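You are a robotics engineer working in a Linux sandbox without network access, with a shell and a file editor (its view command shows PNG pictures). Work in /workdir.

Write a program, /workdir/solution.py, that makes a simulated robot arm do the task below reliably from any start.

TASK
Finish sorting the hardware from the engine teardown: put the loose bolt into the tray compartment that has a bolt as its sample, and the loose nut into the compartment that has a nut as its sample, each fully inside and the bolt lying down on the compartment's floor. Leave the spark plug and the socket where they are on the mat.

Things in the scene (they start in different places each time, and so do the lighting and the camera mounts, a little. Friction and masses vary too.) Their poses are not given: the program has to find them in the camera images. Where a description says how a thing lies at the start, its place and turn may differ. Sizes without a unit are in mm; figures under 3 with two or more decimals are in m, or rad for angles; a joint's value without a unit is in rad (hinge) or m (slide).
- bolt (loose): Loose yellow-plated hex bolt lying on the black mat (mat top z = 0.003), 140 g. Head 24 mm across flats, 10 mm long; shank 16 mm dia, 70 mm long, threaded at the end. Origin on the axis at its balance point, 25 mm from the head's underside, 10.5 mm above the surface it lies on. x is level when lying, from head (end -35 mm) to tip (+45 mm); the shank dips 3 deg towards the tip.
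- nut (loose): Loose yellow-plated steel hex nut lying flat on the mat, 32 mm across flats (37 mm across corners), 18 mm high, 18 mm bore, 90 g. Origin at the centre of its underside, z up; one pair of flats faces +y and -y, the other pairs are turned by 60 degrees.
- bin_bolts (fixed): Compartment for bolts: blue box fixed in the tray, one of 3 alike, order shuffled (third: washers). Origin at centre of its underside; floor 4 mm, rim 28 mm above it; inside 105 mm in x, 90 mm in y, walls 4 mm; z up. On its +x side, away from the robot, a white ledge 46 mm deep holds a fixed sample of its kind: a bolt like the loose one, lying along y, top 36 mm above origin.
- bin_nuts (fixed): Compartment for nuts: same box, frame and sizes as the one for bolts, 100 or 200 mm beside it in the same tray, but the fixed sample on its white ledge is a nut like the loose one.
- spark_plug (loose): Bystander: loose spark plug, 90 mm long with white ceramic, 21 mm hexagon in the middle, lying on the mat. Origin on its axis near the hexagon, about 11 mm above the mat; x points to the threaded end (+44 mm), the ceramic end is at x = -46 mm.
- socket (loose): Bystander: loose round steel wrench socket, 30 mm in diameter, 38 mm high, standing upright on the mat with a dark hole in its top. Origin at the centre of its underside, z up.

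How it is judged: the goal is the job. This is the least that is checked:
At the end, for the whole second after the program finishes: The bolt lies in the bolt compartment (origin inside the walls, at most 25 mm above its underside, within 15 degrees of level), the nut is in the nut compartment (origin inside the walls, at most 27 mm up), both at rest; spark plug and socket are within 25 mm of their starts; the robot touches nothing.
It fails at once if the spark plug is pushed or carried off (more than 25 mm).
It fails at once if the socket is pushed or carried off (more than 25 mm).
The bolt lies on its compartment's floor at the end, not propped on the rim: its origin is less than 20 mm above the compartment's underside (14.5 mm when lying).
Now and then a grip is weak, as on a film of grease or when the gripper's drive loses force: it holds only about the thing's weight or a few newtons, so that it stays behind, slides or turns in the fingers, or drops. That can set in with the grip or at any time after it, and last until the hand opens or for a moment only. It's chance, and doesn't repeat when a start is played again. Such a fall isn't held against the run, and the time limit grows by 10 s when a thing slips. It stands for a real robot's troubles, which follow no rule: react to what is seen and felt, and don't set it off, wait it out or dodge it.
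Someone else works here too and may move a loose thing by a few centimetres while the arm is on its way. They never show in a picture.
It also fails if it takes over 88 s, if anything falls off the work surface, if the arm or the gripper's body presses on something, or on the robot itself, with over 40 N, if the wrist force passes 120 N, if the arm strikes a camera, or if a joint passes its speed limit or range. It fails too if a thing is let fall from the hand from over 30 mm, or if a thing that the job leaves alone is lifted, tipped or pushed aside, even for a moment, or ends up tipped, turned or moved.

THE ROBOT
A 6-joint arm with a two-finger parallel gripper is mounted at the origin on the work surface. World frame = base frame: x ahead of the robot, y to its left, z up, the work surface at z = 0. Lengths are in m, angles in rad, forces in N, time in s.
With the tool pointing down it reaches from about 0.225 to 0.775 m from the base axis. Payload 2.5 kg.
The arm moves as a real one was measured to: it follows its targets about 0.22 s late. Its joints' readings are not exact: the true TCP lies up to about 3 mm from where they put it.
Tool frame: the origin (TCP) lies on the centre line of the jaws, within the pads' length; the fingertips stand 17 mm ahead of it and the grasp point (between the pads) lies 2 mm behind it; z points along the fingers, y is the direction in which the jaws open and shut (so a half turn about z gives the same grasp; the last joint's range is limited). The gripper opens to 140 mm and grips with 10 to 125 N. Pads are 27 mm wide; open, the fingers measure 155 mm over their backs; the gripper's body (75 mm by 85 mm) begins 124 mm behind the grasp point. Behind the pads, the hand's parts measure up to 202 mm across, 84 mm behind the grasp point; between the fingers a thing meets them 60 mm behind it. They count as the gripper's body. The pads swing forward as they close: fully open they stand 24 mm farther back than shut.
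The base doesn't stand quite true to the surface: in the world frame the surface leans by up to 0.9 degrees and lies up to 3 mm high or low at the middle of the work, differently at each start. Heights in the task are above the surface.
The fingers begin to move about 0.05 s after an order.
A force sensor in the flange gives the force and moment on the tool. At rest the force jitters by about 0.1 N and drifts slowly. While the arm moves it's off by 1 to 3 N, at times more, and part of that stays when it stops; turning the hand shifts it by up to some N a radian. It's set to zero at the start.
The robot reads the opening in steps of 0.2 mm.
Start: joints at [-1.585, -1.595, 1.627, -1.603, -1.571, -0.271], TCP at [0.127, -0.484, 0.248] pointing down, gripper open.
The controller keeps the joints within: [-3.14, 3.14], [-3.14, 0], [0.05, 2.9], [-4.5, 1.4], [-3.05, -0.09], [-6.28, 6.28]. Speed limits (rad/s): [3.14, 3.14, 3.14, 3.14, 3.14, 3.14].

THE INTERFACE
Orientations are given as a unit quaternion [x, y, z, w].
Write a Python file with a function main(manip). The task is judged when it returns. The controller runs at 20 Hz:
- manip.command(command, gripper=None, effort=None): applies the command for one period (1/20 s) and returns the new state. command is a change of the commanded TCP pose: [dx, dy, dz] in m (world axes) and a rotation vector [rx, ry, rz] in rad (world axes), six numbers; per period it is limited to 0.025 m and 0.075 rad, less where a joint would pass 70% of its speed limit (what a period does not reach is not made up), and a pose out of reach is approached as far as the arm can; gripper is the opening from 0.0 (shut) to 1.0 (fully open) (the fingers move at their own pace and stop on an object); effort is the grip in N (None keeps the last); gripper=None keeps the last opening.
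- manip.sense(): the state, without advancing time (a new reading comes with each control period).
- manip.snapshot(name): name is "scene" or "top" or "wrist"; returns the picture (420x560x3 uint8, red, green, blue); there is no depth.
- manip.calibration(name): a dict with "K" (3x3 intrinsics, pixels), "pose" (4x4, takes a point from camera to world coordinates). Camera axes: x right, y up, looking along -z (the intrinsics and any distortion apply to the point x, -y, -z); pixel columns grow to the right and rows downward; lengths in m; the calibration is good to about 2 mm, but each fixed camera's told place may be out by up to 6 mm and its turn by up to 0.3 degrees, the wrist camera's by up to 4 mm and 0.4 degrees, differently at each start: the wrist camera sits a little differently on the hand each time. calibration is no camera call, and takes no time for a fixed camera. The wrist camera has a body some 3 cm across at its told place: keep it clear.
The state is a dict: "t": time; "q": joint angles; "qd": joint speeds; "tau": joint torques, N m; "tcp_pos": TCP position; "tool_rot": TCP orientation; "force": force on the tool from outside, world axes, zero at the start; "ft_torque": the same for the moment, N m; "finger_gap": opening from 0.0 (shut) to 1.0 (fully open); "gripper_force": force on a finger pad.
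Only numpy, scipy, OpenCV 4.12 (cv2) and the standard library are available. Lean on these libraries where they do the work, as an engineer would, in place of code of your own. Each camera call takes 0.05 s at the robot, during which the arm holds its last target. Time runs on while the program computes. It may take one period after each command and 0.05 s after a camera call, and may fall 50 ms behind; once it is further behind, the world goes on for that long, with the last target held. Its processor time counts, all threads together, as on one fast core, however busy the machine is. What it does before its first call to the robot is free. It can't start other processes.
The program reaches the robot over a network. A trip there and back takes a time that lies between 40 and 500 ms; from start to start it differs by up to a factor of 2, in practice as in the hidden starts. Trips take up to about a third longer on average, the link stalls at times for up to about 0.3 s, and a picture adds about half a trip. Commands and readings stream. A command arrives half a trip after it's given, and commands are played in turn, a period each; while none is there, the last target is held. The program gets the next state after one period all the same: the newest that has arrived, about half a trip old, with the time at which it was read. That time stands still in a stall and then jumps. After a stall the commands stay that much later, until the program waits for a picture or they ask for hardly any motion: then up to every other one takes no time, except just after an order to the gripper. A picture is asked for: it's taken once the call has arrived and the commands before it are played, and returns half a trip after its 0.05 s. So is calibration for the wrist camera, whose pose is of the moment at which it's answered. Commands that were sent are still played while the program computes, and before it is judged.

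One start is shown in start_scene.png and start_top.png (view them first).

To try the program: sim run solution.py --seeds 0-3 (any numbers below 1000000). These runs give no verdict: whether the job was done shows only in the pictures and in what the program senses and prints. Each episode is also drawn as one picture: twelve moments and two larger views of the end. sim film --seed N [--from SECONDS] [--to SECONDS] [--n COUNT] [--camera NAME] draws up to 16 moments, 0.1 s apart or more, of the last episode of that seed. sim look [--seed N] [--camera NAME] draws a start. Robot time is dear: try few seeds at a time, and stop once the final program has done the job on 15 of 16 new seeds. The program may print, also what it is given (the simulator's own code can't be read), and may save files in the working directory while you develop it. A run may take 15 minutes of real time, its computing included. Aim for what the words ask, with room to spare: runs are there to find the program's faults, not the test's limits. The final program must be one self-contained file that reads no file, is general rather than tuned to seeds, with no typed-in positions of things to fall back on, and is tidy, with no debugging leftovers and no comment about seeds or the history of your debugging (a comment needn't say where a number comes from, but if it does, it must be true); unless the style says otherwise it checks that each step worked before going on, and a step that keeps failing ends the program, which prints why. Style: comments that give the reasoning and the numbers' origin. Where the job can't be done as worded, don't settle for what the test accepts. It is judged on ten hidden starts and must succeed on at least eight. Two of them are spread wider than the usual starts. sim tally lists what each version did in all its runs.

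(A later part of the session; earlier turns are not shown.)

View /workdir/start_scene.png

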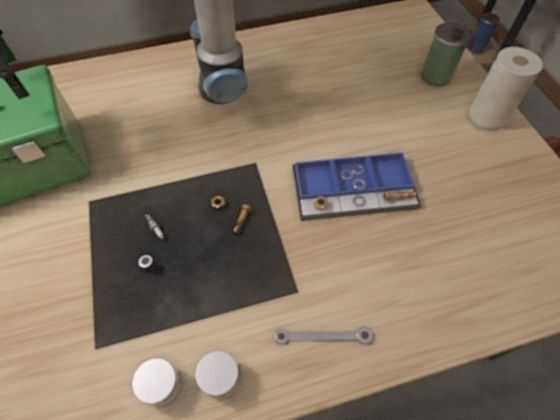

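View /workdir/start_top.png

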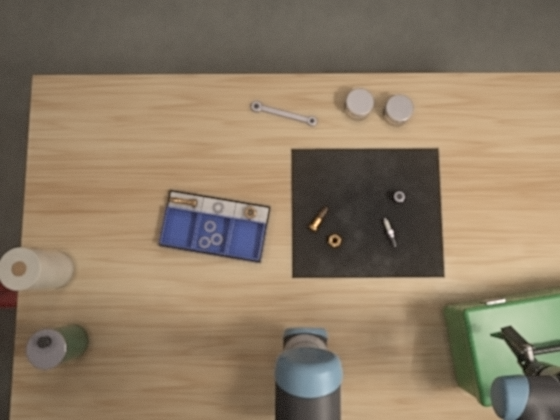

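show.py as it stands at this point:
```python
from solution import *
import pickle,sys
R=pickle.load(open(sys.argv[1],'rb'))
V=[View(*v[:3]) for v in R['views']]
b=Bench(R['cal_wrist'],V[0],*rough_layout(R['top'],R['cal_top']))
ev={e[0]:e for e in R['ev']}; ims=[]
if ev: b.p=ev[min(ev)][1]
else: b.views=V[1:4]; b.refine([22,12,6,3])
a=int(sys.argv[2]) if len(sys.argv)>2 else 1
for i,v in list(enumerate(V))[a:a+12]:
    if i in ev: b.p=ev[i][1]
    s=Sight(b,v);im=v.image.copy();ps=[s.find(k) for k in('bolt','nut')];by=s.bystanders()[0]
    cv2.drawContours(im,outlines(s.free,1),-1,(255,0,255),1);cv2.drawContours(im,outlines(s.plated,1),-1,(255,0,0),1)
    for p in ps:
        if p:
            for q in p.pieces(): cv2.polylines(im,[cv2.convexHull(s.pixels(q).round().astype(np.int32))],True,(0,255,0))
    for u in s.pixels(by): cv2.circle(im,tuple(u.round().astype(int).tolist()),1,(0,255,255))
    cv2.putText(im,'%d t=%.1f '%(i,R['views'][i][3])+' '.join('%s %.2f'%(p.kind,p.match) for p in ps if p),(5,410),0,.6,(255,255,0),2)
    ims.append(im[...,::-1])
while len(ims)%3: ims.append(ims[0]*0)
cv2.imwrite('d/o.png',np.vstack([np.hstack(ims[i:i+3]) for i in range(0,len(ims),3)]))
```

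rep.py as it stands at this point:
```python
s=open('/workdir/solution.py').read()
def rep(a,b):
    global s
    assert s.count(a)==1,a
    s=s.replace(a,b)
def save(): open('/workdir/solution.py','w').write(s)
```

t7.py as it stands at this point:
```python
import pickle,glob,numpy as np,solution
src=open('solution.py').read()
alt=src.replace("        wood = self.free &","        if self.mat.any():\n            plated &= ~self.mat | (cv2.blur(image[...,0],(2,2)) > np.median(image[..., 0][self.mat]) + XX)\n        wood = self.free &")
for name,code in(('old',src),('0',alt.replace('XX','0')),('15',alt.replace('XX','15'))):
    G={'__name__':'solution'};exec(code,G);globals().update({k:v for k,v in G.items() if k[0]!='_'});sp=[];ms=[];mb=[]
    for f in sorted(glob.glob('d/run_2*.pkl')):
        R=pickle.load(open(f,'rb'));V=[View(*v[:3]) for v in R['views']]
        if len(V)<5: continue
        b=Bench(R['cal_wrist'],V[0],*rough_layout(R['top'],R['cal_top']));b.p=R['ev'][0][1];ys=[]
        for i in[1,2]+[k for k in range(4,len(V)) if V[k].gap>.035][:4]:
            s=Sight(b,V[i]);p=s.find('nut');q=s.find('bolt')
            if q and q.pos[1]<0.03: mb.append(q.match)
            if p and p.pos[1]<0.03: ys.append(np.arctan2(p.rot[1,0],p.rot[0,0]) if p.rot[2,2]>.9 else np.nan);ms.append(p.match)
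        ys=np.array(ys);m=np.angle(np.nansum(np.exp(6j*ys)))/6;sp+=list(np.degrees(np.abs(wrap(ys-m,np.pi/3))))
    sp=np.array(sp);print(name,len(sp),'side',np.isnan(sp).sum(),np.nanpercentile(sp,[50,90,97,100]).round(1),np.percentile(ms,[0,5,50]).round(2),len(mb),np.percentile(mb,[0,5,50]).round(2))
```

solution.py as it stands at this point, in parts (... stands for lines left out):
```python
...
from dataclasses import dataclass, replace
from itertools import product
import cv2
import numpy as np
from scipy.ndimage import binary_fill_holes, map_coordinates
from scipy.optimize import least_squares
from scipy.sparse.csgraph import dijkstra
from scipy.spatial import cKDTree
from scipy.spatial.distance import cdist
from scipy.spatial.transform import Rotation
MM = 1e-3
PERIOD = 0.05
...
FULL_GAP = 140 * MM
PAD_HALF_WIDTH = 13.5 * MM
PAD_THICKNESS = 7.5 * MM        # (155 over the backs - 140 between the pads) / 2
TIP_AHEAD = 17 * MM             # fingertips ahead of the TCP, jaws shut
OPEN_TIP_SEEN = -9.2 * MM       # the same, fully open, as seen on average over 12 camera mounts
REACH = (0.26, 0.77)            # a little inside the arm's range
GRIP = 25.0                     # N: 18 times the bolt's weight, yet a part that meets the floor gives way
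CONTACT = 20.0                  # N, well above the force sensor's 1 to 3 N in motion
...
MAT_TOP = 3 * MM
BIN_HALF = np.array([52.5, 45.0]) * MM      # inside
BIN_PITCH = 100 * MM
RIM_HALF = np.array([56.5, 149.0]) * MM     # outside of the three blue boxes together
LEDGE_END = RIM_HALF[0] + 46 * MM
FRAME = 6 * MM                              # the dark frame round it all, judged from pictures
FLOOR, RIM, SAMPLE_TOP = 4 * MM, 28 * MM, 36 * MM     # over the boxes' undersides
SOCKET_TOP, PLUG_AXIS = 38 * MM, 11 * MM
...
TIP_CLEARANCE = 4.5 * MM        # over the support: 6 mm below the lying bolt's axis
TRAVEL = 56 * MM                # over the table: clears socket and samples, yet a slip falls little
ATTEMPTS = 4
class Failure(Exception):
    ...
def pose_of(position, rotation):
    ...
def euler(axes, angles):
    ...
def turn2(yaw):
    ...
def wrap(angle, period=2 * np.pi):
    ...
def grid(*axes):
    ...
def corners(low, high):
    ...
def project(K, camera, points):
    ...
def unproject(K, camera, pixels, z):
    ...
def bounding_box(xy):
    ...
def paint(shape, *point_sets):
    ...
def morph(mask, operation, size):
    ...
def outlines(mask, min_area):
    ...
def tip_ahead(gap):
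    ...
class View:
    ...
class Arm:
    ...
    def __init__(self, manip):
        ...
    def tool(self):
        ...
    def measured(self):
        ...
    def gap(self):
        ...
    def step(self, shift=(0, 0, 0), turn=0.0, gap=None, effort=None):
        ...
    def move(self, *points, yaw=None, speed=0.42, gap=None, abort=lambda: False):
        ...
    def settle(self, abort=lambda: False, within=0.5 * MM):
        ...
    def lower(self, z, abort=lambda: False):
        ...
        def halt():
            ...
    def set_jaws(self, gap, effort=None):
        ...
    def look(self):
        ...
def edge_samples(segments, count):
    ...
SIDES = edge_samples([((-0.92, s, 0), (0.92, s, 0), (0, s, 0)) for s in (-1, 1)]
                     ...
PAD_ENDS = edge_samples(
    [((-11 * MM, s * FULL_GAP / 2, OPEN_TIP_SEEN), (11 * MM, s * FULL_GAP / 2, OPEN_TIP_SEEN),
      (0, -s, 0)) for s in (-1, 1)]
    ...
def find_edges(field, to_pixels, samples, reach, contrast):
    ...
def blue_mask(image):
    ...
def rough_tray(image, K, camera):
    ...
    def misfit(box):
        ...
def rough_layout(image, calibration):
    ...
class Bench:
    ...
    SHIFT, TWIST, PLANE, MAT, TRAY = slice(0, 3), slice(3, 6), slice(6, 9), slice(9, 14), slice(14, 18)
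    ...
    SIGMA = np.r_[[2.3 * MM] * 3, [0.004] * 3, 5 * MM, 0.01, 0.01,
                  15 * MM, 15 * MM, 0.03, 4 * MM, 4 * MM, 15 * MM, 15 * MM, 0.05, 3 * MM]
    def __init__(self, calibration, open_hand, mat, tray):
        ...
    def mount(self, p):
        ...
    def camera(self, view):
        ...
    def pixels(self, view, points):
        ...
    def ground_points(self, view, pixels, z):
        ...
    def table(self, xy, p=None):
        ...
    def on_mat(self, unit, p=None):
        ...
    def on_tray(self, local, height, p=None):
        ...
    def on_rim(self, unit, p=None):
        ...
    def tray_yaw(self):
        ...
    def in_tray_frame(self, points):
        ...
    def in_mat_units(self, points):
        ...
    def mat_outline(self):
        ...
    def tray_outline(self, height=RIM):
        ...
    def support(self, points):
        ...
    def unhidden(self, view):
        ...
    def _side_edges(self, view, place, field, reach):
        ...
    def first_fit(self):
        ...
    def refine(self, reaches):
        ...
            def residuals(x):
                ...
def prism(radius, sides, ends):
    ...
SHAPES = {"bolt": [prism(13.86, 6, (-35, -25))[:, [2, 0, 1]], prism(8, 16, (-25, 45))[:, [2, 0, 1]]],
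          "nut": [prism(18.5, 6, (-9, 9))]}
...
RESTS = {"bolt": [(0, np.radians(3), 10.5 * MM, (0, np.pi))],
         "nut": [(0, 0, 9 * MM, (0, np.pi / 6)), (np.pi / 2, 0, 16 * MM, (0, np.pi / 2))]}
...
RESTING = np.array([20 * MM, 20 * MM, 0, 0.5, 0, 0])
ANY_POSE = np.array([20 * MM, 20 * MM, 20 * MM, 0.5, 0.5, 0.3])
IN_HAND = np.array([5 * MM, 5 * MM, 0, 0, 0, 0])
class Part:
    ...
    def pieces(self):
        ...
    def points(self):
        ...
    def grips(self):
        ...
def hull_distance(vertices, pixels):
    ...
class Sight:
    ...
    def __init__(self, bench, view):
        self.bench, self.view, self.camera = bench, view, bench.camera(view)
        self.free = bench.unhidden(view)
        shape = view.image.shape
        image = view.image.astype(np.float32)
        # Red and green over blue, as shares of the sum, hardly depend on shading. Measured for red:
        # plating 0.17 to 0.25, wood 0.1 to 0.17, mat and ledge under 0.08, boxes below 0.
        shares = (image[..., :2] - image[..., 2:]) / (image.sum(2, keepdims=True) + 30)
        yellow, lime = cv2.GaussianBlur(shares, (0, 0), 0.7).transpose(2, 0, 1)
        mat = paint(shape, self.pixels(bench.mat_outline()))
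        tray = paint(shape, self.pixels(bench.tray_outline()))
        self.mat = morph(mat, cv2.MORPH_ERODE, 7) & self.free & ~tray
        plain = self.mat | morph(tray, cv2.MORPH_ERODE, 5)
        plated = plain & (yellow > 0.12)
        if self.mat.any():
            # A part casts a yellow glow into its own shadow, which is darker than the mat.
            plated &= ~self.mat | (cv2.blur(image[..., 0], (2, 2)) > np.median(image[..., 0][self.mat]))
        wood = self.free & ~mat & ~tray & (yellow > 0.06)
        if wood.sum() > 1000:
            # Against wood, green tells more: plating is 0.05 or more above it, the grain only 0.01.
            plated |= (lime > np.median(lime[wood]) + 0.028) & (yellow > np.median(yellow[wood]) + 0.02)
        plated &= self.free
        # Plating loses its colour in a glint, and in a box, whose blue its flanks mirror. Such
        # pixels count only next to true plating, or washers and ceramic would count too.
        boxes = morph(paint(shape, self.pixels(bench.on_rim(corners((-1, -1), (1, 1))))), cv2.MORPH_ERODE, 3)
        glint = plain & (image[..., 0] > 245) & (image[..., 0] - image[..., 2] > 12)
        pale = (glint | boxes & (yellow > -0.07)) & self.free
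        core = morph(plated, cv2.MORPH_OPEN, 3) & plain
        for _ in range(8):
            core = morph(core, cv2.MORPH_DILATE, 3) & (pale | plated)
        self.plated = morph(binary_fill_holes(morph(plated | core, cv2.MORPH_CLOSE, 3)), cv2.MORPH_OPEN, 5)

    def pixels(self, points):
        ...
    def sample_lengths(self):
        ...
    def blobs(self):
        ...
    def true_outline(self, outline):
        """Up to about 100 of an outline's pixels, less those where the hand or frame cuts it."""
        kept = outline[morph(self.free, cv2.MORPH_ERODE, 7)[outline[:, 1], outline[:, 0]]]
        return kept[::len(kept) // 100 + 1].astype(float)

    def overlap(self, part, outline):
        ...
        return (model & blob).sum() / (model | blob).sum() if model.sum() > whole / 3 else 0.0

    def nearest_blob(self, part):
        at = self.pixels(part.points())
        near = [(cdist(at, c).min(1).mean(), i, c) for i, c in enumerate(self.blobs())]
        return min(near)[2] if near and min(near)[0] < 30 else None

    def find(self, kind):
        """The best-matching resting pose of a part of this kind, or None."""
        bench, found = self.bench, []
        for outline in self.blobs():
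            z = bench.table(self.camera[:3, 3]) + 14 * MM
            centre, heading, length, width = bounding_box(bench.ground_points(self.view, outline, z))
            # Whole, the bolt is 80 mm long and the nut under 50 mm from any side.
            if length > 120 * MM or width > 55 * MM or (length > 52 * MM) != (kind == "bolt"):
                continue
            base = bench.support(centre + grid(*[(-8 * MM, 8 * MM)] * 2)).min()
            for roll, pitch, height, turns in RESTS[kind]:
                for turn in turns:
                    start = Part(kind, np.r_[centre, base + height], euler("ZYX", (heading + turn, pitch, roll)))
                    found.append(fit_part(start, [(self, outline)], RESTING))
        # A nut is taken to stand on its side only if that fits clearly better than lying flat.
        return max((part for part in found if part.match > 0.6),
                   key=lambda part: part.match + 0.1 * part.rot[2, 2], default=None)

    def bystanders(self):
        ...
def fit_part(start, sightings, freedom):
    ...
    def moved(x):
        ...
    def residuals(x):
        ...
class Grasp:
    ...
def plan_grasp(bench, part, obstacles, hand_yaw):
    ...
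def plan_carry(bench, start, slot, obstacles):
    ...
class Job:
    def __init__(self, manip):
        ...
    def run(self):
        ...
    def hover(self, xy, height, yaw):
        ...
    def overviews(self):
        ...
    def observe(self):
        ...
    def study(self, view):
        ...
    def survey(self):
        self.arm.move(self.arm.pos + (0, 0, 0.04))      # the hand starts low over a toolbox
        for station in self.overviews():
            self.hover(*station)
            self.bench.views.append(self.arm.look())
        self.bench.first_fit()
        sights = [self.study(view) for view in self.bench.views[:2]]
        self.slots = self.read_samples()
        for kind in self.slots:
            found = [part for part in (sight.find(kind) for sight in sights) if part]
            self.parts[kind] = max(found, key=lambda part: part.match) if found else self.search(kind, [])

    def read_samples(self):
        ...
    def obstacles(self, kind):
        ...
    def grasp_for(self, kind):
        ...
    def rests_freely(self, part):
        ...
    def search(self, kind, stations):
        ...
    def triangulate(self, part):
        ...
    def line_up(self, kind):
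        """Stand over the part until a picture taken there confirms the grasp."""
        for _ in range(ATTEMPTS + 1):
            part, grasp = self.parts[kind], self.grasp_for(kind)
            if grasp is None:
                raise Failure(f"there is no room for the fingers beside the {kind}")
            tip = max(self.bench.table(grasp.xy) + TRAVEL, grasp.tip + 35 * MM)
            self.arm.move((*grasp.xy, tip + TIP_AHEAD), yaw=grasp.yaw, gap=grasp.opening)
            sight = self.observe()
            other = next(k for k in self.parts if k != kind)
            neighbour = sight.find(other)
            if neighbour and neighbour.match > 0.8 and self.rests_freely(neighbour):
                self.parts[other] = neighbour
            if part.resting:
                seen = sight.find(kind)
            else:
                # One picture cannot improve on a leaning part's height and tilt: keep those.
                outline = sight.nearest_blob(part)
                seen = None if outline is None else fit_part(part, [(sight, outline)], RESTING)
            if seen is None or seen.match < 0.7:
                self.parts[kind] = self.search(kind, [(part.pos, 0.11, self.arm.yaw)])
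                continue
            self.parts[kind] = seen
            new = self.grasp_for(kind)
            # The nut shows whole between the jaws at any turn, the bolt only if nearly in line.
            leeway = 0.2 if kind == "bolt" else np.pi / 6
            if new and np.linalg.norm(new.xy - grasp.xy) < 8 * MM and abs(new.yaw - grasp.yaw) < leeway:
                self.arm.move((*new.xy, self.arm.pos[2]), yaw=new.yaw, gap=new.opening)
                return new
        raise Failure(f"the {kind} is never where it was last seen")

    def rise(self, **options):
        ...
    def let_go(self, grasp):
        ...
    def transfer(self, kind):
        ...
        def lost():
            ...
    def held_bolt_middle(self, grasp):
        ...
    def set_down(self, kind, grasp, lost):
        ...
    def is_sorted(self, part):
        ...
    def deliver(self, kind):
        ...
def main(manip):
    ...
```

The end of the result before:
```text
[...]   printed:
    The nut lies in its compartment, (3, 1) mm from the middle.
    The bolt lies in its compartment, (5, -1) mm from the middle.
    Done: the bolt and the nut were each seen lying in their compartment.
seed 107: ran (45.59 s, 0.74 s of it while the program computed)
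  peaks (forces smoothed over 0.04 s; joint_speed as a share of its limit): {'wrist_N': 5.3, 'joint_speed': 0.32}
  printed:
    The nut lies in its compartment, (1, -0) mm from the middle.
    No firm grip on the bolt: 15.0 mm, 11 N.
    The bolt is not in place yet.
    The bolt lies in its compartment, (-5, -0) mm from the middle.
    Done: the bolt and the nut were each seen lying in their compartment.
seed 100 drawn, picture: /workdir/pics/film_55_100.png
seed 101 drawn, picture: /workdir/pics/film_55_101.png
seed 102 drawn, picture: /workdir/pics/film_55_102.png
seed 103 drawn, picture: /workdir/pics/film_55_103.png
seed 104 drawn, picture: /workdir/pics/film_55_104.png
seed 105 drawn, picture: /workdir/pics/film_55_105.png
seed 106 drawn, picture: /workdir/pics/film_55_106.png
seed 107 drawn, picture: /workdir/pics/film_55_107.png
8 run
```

```bash
cd /workdir; . mk.sh; mk 0 {}; sim run dev.py --seeds 102 | tee o1.txt; python3 show.py $(grep -o 'd/run.*pkl' o1.txt); grep -c '^$' solution.py; sed -n 125,135p solution.py
```

View /workdir/d/o.png

View /workdir/pics/film_55_105.png

```text
seed 102: ran (10.77 s, 0.24 s of it while the program computed)
  peaks (forces smoothed over 0.04 s; joint_speed as a share of its limit): {'wrist_N': 1.56, 'joint_speed': 0.28}
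  printed:
    Stopped: there is no room for the fingers beside the bolt.
    d/run_21753344.pkl
seed 102 drawn, picture: /workdir/pics/film_56_102.png
1 run
156


# ---------------------------------------------------------------- the arm

@dataclass
class View:
    """A wrist picture, the tool's pose and the jaws' gap when it was taken."""
    image: np.ndarray
    tool: np.ndarray
    gap: float
```

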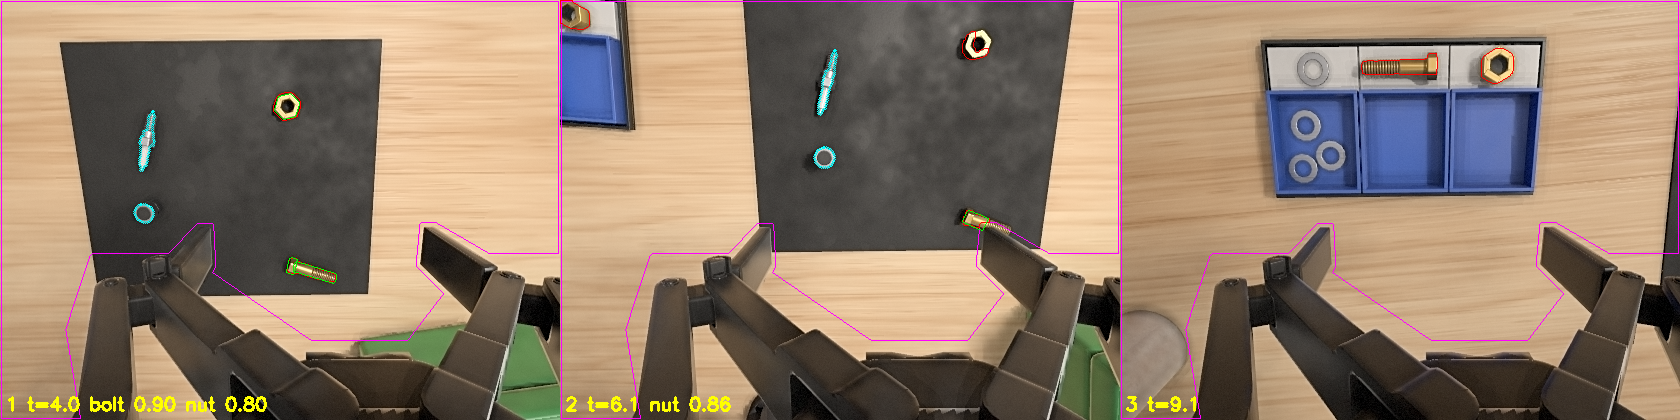

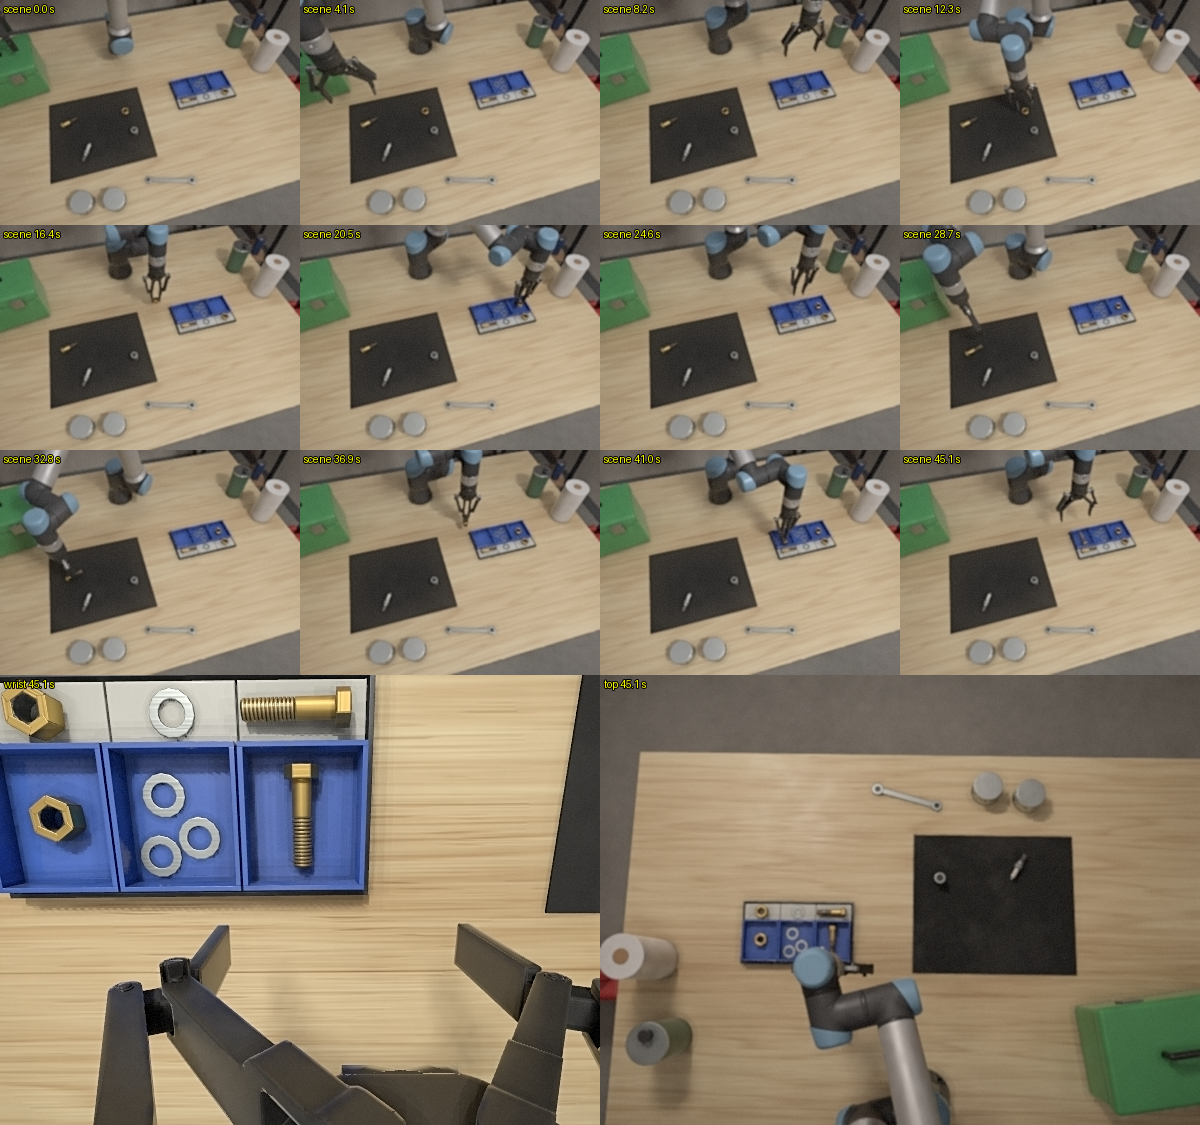

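```bash
cd /workdir; python3 - <<'E'
from rep import *
import rep as r
rep("""        glint = plain & (image[..., 0] > 245) & (image[..., 0] - image[..., 2] > 12)
""","""        glint = (image[..., 0] > 245) & (self.mat | plain & (image[..., 0] - image[..., 2] > 12))
""")
rep('''    def find(self, kind):
        """The best-matching resting pose of a part of this kind, or None."""
        bench, found = self.bench, []
        for outline in self.blobs():
''','''    def find(self, kind, expected=None):
        """The best-matching resting pose of a part of this kind, or None."""
        bench, found = self.bench, []
        for outline in self.blobs():
''')
rep("""            base = bench.support(centre""","""            if kind == "nut":
                # A half-hidden bolt is as short as a nut: trust a cut outline only where the nut was.
                cut = not self.inner[outline[:, 1], outline[:, 0]].all()
                if cut and (expected is None or np.linalg.norm(centre - expected[:2]) > 15 * MM):
                    continue
                # The nut is convex, so its hull mends a ring that a glint has broken.
                outline = outlines(paint(self.free.shape, outline), 0)[0]
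            base = bench.support(centre""")
rep("        self.free = bench.unhidden(view)\n","        self.free = bench.unhidden(view)\n        self.inner = morph(self.free, cv2.MORPH_ERODE, 7)\n")
rep("outline[morph(self.free, cv2.MORPH_ERODE, 7)[outline[:, 1], outline[:, 0]]]","outline[self.inner[outline[:, 1], outline[:, 0]]]")
rep("seen = sight.find(kind)\n","seen = sight.find(kind, part.pos)\n")
rep("""            part, grasp = self.parts[kind], self.grasp_for(kind)
            if grasp is None:
                raise""","""            if self.grasp_for(kind) is None:        # things may have been moved since the last look
                self.parts[kind] = self.search(kind, [(self.parts[kind].pos, 0.11, self.arm.yaw)])
            part, grasp = self.parts[kind], self.grasp_for(kind)
            if grasp is None:
                raise""")
save()
E
cat > t8.py <<'E'
from solution import *
import pickle,glob
for f in sorted(glob.glob('d/run_2*.pkl')):
    R=pickle.load(open(f,'rb'));V=[View(*v[:3]) for v in R['views']]
    if len(V)<4: continue
    b=Bench(R['cal_wrist'],V[0],*rough_layout(R['top'],R['cal_top']));b.views=V[1:4];b.first_fit();ev={e[0]:e for e in R['ev']};out=[]
    for i,v in list(enumerate(V))[1:14]:
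        if i in ev:b.p=ev[i][1]
        if v.gap<.02: continue
        s=Sight(b,v);ps=[s.find(k,v.tool[:3,3]) for k in('bolt','nut')]
        out.append('/'.join('%d%s'%(p.match*100,'S' if p.rot[2,2]<.5 else '') if p else '-' for p in ps))
    print(f[6:14],' '.join(out))
E
OMP_NUM_THREADS=1 python3 t8.py
```

```text
20092199 86/82 89/91 -/-
20164578 90/- 90/87 -/- 90/- 93/- 90/- 93/- 90/- 93/- 89/- 92/-
20177187 86/88 88/90 -/- -/93 90/83 -/93 -/89 89/- 90/- 87/- 90/- 88/-
20183153 81/86 86/81 -/- -/93 -/89 89/- 90/- 92/- 89/- 91/- 90/- 92/-
20300601 86/88 88/90 -/- -/95 90/94 -/- -/-
20302135 86/93 85/85 -/- 94/92 91/- -/- -/-
20302882 86/82 89/91 -/- 93/91 95/- -/- -/-
20304609 86/75 85/88 -/- 93/89 93/91 90/- -/- -/-
20348934 87/82 84/84 -/- -/92 88/- -/- -/-
20351048 89/- 73/86 -/- -/92 90/- -/- -/-
20437282 90/93 88/88 -/92 88/- 87/- 90/- 86/-
20443263 86/85 84/81 -/- 84/- 89/92 91/- 83/- -/81 -/85 60/87
20453967 -/88 83/- -/- 90/- 86/- 88/- 87/- -/94 83/95
20457409 87/73 84/87 -/- 92/- 89/- 90/- 90/- -/91 90/91
20497023 90/93 88/80 -/- 90/- 88/- 90/- 88/- 85/- 88/- 90/- 88/- 83/-
20502720 86/88 86/81 -/- 91/- 88/- 88/- 88/- 90/- 88/- 89/- 88/- 89/-
20508720 82/83 84/88 -/- 91/- 89/- 88/- 90/- -/92 91/93
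20524321 85/90 83/79 -/- 92/- 89/- 90/- 91/- 90/- 91/- 92/- 91/- 91/-
20775753 90/93 88/88 -/92 87/- 88/- -/93 91/93
20778408 86/85 84/81 -/- 84/- 88/91 91/- -/90 87/91
20823423 89/91 85/82 -/- 88/94 -/93 89/- 89/- 92/90
20823699 81/90 86/80 -/- -/92 -/93 -/92 -/92 -/93 88/- 88/92
20827876 84/80 83/88 -/- 90/94 -/93 91/- 89/92
20848078 83/80 82/89 -/- -/93 87/80 -/93 -/94 93/- 89/- 87/87
20874924 88/89 86/92 -/- 90/93 89/92 -/93 91/- 85/85
21047085 68/88 85/81 -/- -/93 -/89 -/90 -/92 -/- 91/- 92/- 92/91 91/89
21061867 88/80 90/90 -/- -/94 -/89 -/93 -/90 -/93 -/88 92/- 89/- 97/85
21070503 87/84 89/92 -/- -/92 92/91 -/89 -/92 87/- -/92 -/92 -/91 92/- 93/92
21319461 84/89 85/76 -/- -/91 -/90 92/- 91/89
21342324 88/90 84/81 -/93 -/90 -/91 -/89 92/- 92/86 90/- 90/88 89/84
21368172 91/88 86/- -/- 91/93 88/- 89/- 87/- 91/- 85/- 90/- 87/- 90/-
21432114 86/92 87/- -/- -/94 -/92 -/93 -/94 89/- 89/82 91/85 91/- 88/-
21753344 89/79 -/76 -/-
```

```bash
cd /workdir; python3 - <<'E'
from rep import *
rep("""            self.parts[kind] = max(found, key=lambda part: part.match) if found else self.search(kind, [])
""","""            if not found:       # behind a finger or in a glint both times: try a third viewpoint
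                found = [self.search(kind, [(self.bench.mat_outline().mean(0), 0.33, 0.0)])]
            self.parts[kind] = max(found, key=lambda part: part.match)
""")
save()
E
sim run solution.py --seeds 102 | grep -v drawn; sim run solution.py --seeds 200-207 | grep -v drawn
```

```text
seed 102: ran (49.47 s, 1.02 s of it while the program computed)
  peaks (forces smoothed over 0.04 s; joint_speed as a share of its limit): {'wrist_N': 3.65, 'joint_speed': 0.58}; upsets: ['bolt was moved 26 mm at 14.6 s']
  printed:
    The nut lies in its compartment, (1, 0) mm from the middle.
    The bolt lies in its compartment, (7, -0) mm from the middle.
    Done: the bolt and the nut were each seen lying in their compartment.
1 run
seed 200: ran (40.32 s, 0.51 s of it while the program computed)
  peaks (forces smoothed over 0.04 s; joint_speed as a share of its limit): {'wrist_N': 4.76, 'joint_speed': 0.33}
  printed:
    The nut lies in its compartment, (1, 0) mm from the middle.
    The bolt lies in its compartment, (-5, -0) mm from the middle.
    Done: the bolt and the nut were each seen lying in their compartment.
seed 201: ran (42.36 s, 0.78 s of it while the program computed)
  peaks (forces smoothed over 0.04 s; joint_speed as a share of its limit): {'wrist_N': 4.08, 'joint_speed': 0.6}
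  printed:
    The nut lies in its compartment, (1, -1) mm from the middle.
    The bolt lies in its compartment, (-5, -1) mm from the middle.
    Done: the bolt and the nut were each seen lying in their compartment.
seed 202: ran (39.44 s, 0.63 s of it while the program computed)
  peaks (forces smoothed over 0.04 s; joint_speed as a share of its limit): {'wrist_N': 6.94, 'joint_speed': 0.47}
  printed:
    The nut lies in its compartment, (1, -2) mm from the middle.
    The bolt lies in its compartment, (-5, 0) mm from the middle.
    Done: the bolt and the nut were each seen lying in their compartment.
seed 203: ran (55.62 s, 0.93 s of it while the program computed)
  peaks (forces smoothed over 0.04 s; joint_speed as a share of its limit): {'wrist_N': 23.21, 'joint_speed': 0.42}; upsets: ['bolt was moved 23 mm at 29.2 s']
  printed:
    The nut lies in its compartment, (1, -0) mm from the middle.
    The bolt slipped out of the fingers.
    The bolt is not in place yet.
    The bolt lies in its compartment, (-4, 1) mm from the middle.
    Done: the bolt and the nut were each seen lying in their compartment.
seed 204: ran (43.59 s, 0.54 s of it while the program computed)
  peaks (forces smoothed over 0.04 s; joint_speed as a share of its limit): {'wrist_N': 4.39, 'joint_speed': 0.3}
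  printed:
    The bolt lies in its compartment, (8, 0) mm from the middle.
    The nut lies in its compartment, (1, 0) mm from the middle.
    Done: the bolt and the nut were each seen lying in their compartment.
seed 205: ran (43.72 s, 0.71 s of it while the program computed)
  peaks (forces smoothed over 0.04 s; joint_speed as a share of its limit): {'wrist_N': 6.5, 'joint_speed': 0.5}; upsets: ['bolt was moved 21 mm at 24.8 s']
  printed:
    The nut lies in its compartment, (3, -2) mm from the middle.
    The bolt lies in its compartment, (-5, -0) mm from the middle.
    Done: the bolt and the nut were each seen lying in their compartment.
seed 206: ran (47.29 s, 0.57 s of it while the program computed)
  peaks (forces smoothed over 0.04 s; joint_speed as a share of its limit): {'wrist_N': 6.46, 'joint_speed': 0.4}; upsets: ['bolt was moved 22 mm at 27.8 s']
  printed:
    The nut lies in its compartment, (0, -0) mm from the middle.
    The bolt lies in its compartment, (-5, -0) mm from the middle.
    Done: the bolt and the nut were each seen lying in their compartment.
seed 207: ran (45.59 s, 0.62 s of it while the program computed)
  peaks (forces smoothed over 0.04 s; joint_speed as a share of its limit): {'wrist_N': 5.05, 'joint_speed': 0.29}; upsets: ['bolt was moved 16 mm at 2.6 s']
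  printed:
    The bolt lies in its compartment, (-6, -0) mm from the middle.
    The nut lies in its compartment, (2, 0) mm from the middle.
    Done: the bolt and the nut were each seen lying in their compartment.
8 run
```

```bash
cd /workdir; sim run solution.py --seeds 208-215 | grep -v drawn; sim tally | tail -8; python3 - <<'E'
import glob,cv2,numpy as np
ims=[]
for s in range(200,216):
    im=cv2.imread(sorted(glob.glob(f'pics/film_*_{s}.png'))[-1]);t=cv2.resize(np.hstack([im[675:950,0:600],im[790:1065,700:1110]]),None,fx=.62,fy=.62,interpolation=cv2.INTER_AREA)
    cv2.putText(t,str(s),(4,165),0,.6,(0,0,255),2);ims.append(t)
ims+=[ims[0]*0]*2
cv2.imwrite('d/o.png',np.vstack([np.hstack(ims[i:i+3]) for i in range(0,18,3)]))
E
sim film --seed 203 --from 31 --to 42 --n 16
```

View /workdir/d/o.png

```text
seed 208: ran (40.54 s, 0.82 s of it while the program computed)
  peaks (forces smoothed over 0.04 s; joint_speed as a share of its limit): {'wrist_N': 6.05, 'joint_speed': 0.51}
  printed:
    The nut lies in its compartment, (2, -0) mm from the middle.
    The bolt lies in its compartment, (8, -0) mm from the middle.
    Done: the bolt and the nut were each seen lying in their compartment.
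seed 209: ran (44.48 s, 0.88 s of it while the program computed)
  peaks (forces smoothed over 0.04 s; joint_speed as a share of its limit): {'wrist_N': 4.09, 'joint_speed': 0.47}
  printed:
    The nut lies in its compartment, (2, -0) mm from the middle.
    The bolt lies in its compartment, (-5, -0) mm from the middle.
    Done: the bolt and the nut were each seen lying in their compartment.
seed 210: ran (42.65 s, 0.64 s of it while the program computed)
  peaks (forces smoothed over 0.04 s; joint_speed as a share of its limit): {'wrist_N': 19.28, 'joint_speed': 0.29}; upsets: ['bolt was moved 23 mm at 10.2 s']
  printed:
    The bolt lies in its compartment, (7, 0) mm from the middle.
    The nut lies in its compartment, (2, 0) mm from the middle.
    Done: the bolt and the nut were each seen lying in their compartment.
seed 211: ran (43.6 s, 0.53 s of it while the program computed)
  peaks (forces smoothed over 0.04 s; joint_speed as a share of its limit): {'wrist_N': 4.47, 'joint_speed': 0.42}; upsets: ['bolt was moved 22 mm at 10.4 s']
  printed:
    The nut lies in its compartment, (1, 0) mm from the middle.
    The bolt lies in its compartment, (-5, -0) mm from the middle.
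    Done: the bolt and the nut were each seen lying in their compartment.
seed 212: ran (39.83 s, 0.72 s of it while the program computed)
  peaks (forces smoothed over 0.04 s; joint_speed as a share of its limit): {'wrist_N': 3.55, 'joint_speed': 0.35}
  printed:
    The nut lies in its compartment, (1, 0) mm from the middle.
    The bolt lies in its compartment, (-4, -0) mm from the middle.
    Done: the bolt and the nut were each seen lying in their compartment.
seed 213: ran (44.29 s, 0.68 s of it while the program computed)
  peaks (forces smoothed over 0.04 s; joint_speed as a share of its limit): {'wrist_N': 6.77, 'joint_speed': 0.52}
  printed:
    The nut lies in its compartment, (2, 0) mm from the middle.
    The bolt lies in its compartment, (-6, 0) mm from the middle.
    Done: the bolt and the nut were each seen lying in their compartment.
seed 214: ran (42.7 s, 0.55 s of it while the program computed)
  peaks (forces smoothed over 0.04 s; joint_speed as a share of its limit): {'wrist_N': 5.71, 'joint_speed': 0.3}; upsets: ['bolt was moved 24 mm at 10.2 s']
  printed:
    The nut lies in its compartment, (3, -1) mm from the middle.
    The bolt lies in its compartment, (-4, -1) mm from the middle.
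    Done: the bolt and the nut were each seen lying in their compartment.
seed 215: ran (45.81 s, 0.78 s of it while the program computed)
  peaks (forces smoothed over 0.04 s; joint_speed as a share of its limit): {'wrist_N': 4.52, 'joint_speed': 0.34}; upsets: ['bolt was moved 25 mm at 10.8 s']
  printed:
    The nut lies in its compartment, (2, 1) mm from the middle.
    The bolt lies in its compartment, (7, 0) mm from the middle.
    Done: the bolt and the nut were each seen lying in their compartment.
8 run
version 7, dev2.py: 2 runs, on seeds 24-25; peak wrist force 7 N, highest fall 10 mm, largest shift of a thing to be left alone 0 mm
version 8, dev.py: 1 runs, on seeds 21; peak wrist force 8 N, highest fall 29 mm, largest shift of a thing to be left alone 0 mm
version 9, dev.py: 2 runs, on seeds 28-29; peak wrist force 10 N, highest fall 26 mm, largest shift of a thing to be left alone 0 mm
version 10, dev2.py: 1 runs, on seeds 26; peak wrist force 58 N, highest fall 26 mm, largest shift of a thing to be left alone 0 mm
version 11, dev3.py: 1 runs, on seeds 27; peak wrist force 52 N, highest fall 9 mm, largest shift of a thing to be left alone 0 mm
version 12, solution.py: 8 runs, on seeds 100-107; peak wrist force 6 N, highest fall 1 mm, largest shift of a thing to be left alone 0 mm
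version 13, dev.py: 1 runs, on seeds 102; peak wrist force 2 N, highest fall 0 mm, largest shift of a thing to be left alone 0 mm
version 14, solution.py as it stands: 17 runs, on seeds 102,200-215; peak wrist force 23 N, highest fall 1 mm, largest shift of a thing to be left alone 0 mm
picture: /workdir/pics/part_0_203.png
```

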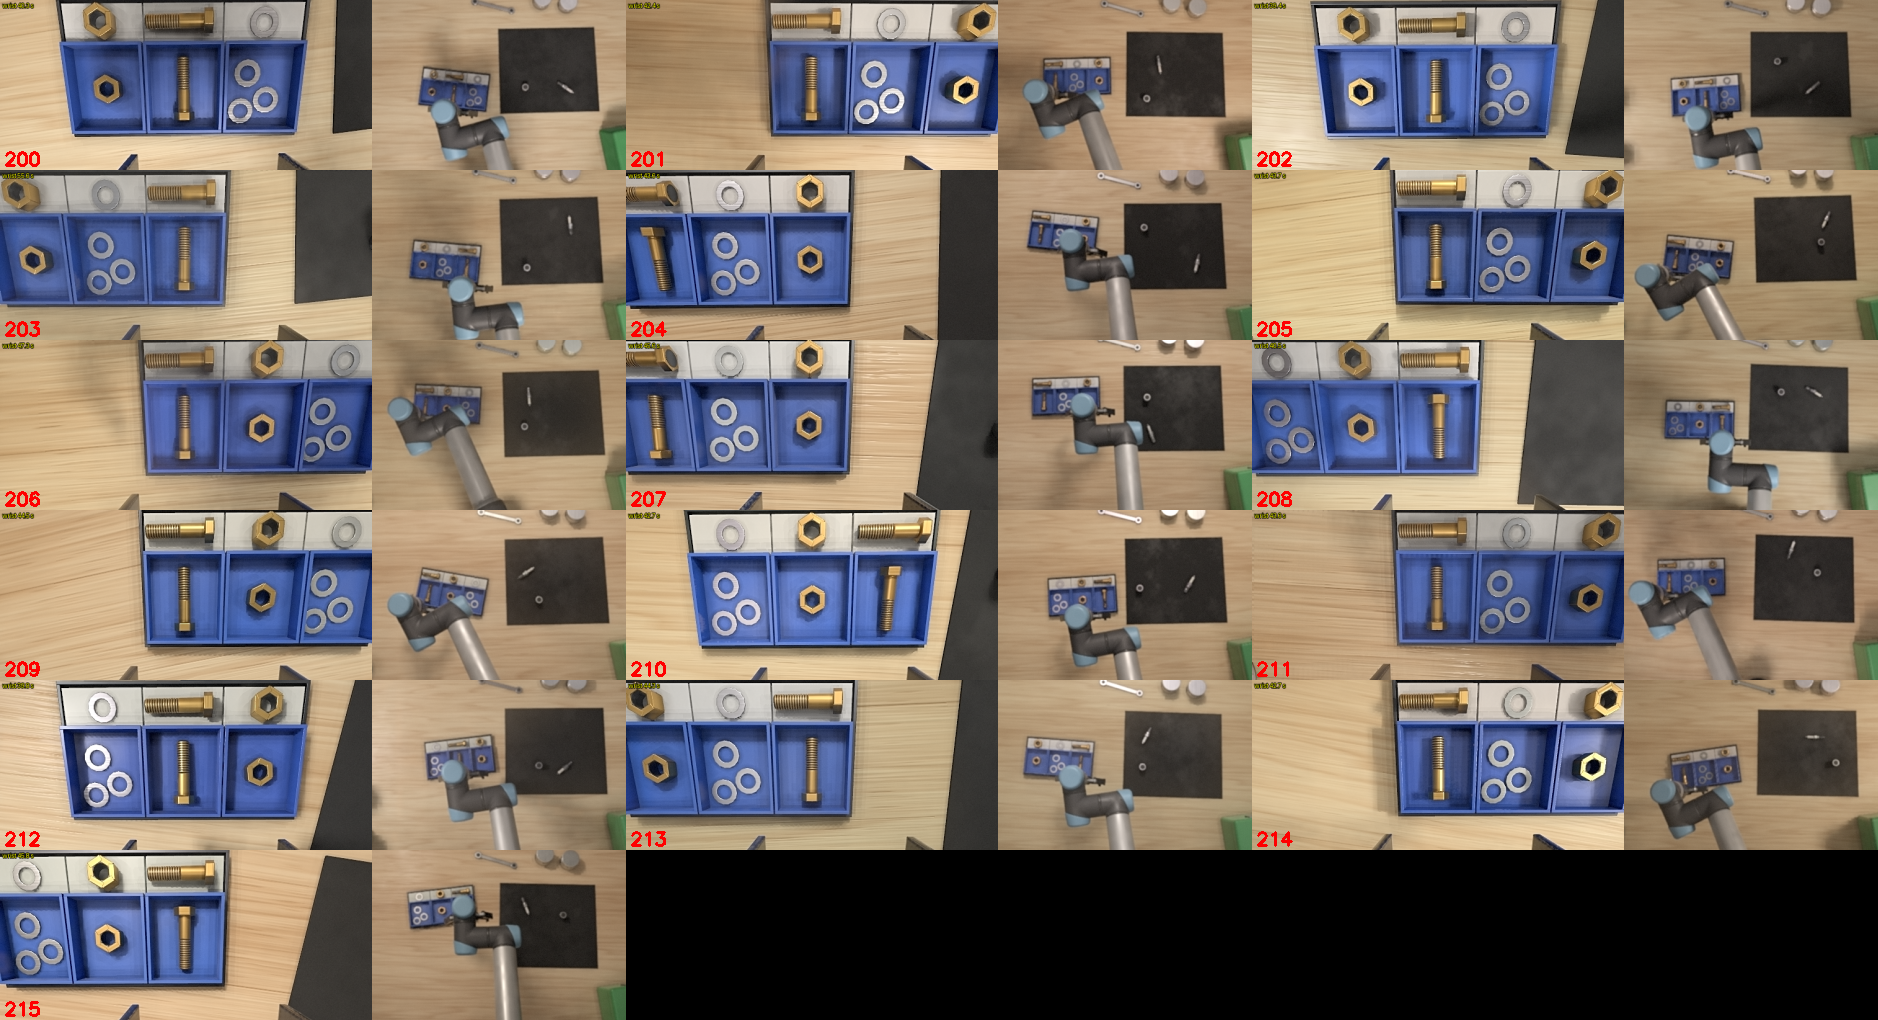

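View /workdir/pics/part_0_203.png

```bash
cd /workdir; grep -niE "seed|debug|open\(|pickle|todo" solution.py; python3 - <<'E'
from solution import *
import pickle,glob
v=[]
for f in glob.glob('d/run*.pkl'):
    im=pickle.load(open(f,'rb'))['top'];r,g,b=im.astype(float).transpose(2,0,1);m=paint(im.shape,max(outlines(blue_mask(im)[:300],500),key=cv2.contourArea))
    v.append(np.median(((b-np.maximum(r,g))/(r+g+b+30))[:300][m[:300]]))
print(np.min(v),np.median(v))
E
mkdir -p dev && mv probe.py mont*.py explore.py z.py ba.py fg.py r.py hooks.py mk.sh off.py show.py dev*.py t[0-9].py truth.py tune.py rep.py o?.txt d dev/; rm -rf __pycache__; ls; sim tally | tail -1
```

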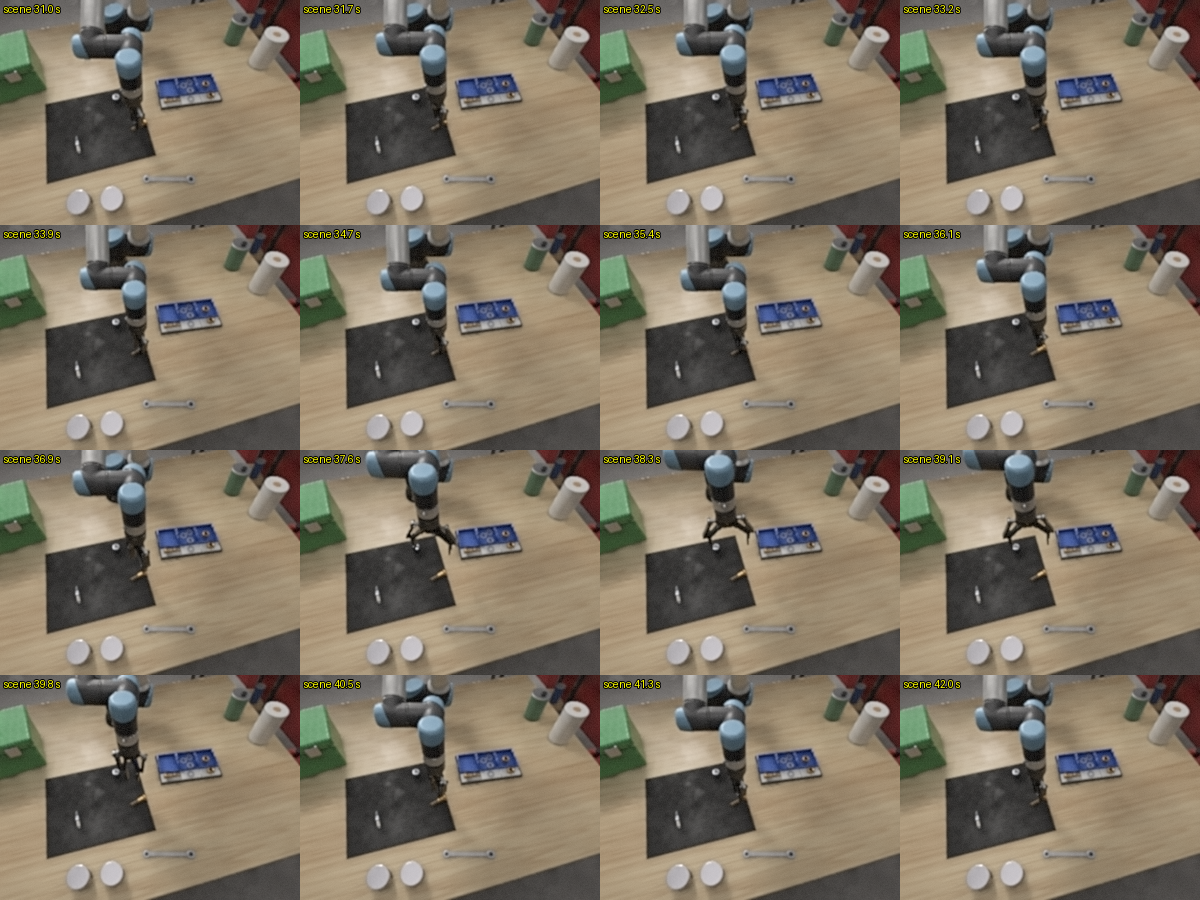

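```text
0.08828725836624403 0.1472809687184944
dev
pics
solution.py
start_scene.png
start_top.png
version 14, solution.py as it stands: 17 runs, on seeds 102,200-215; peak wrist force 23 N, highest fall 1 mm, largest shift of a thing to be left alone 0 mm
```

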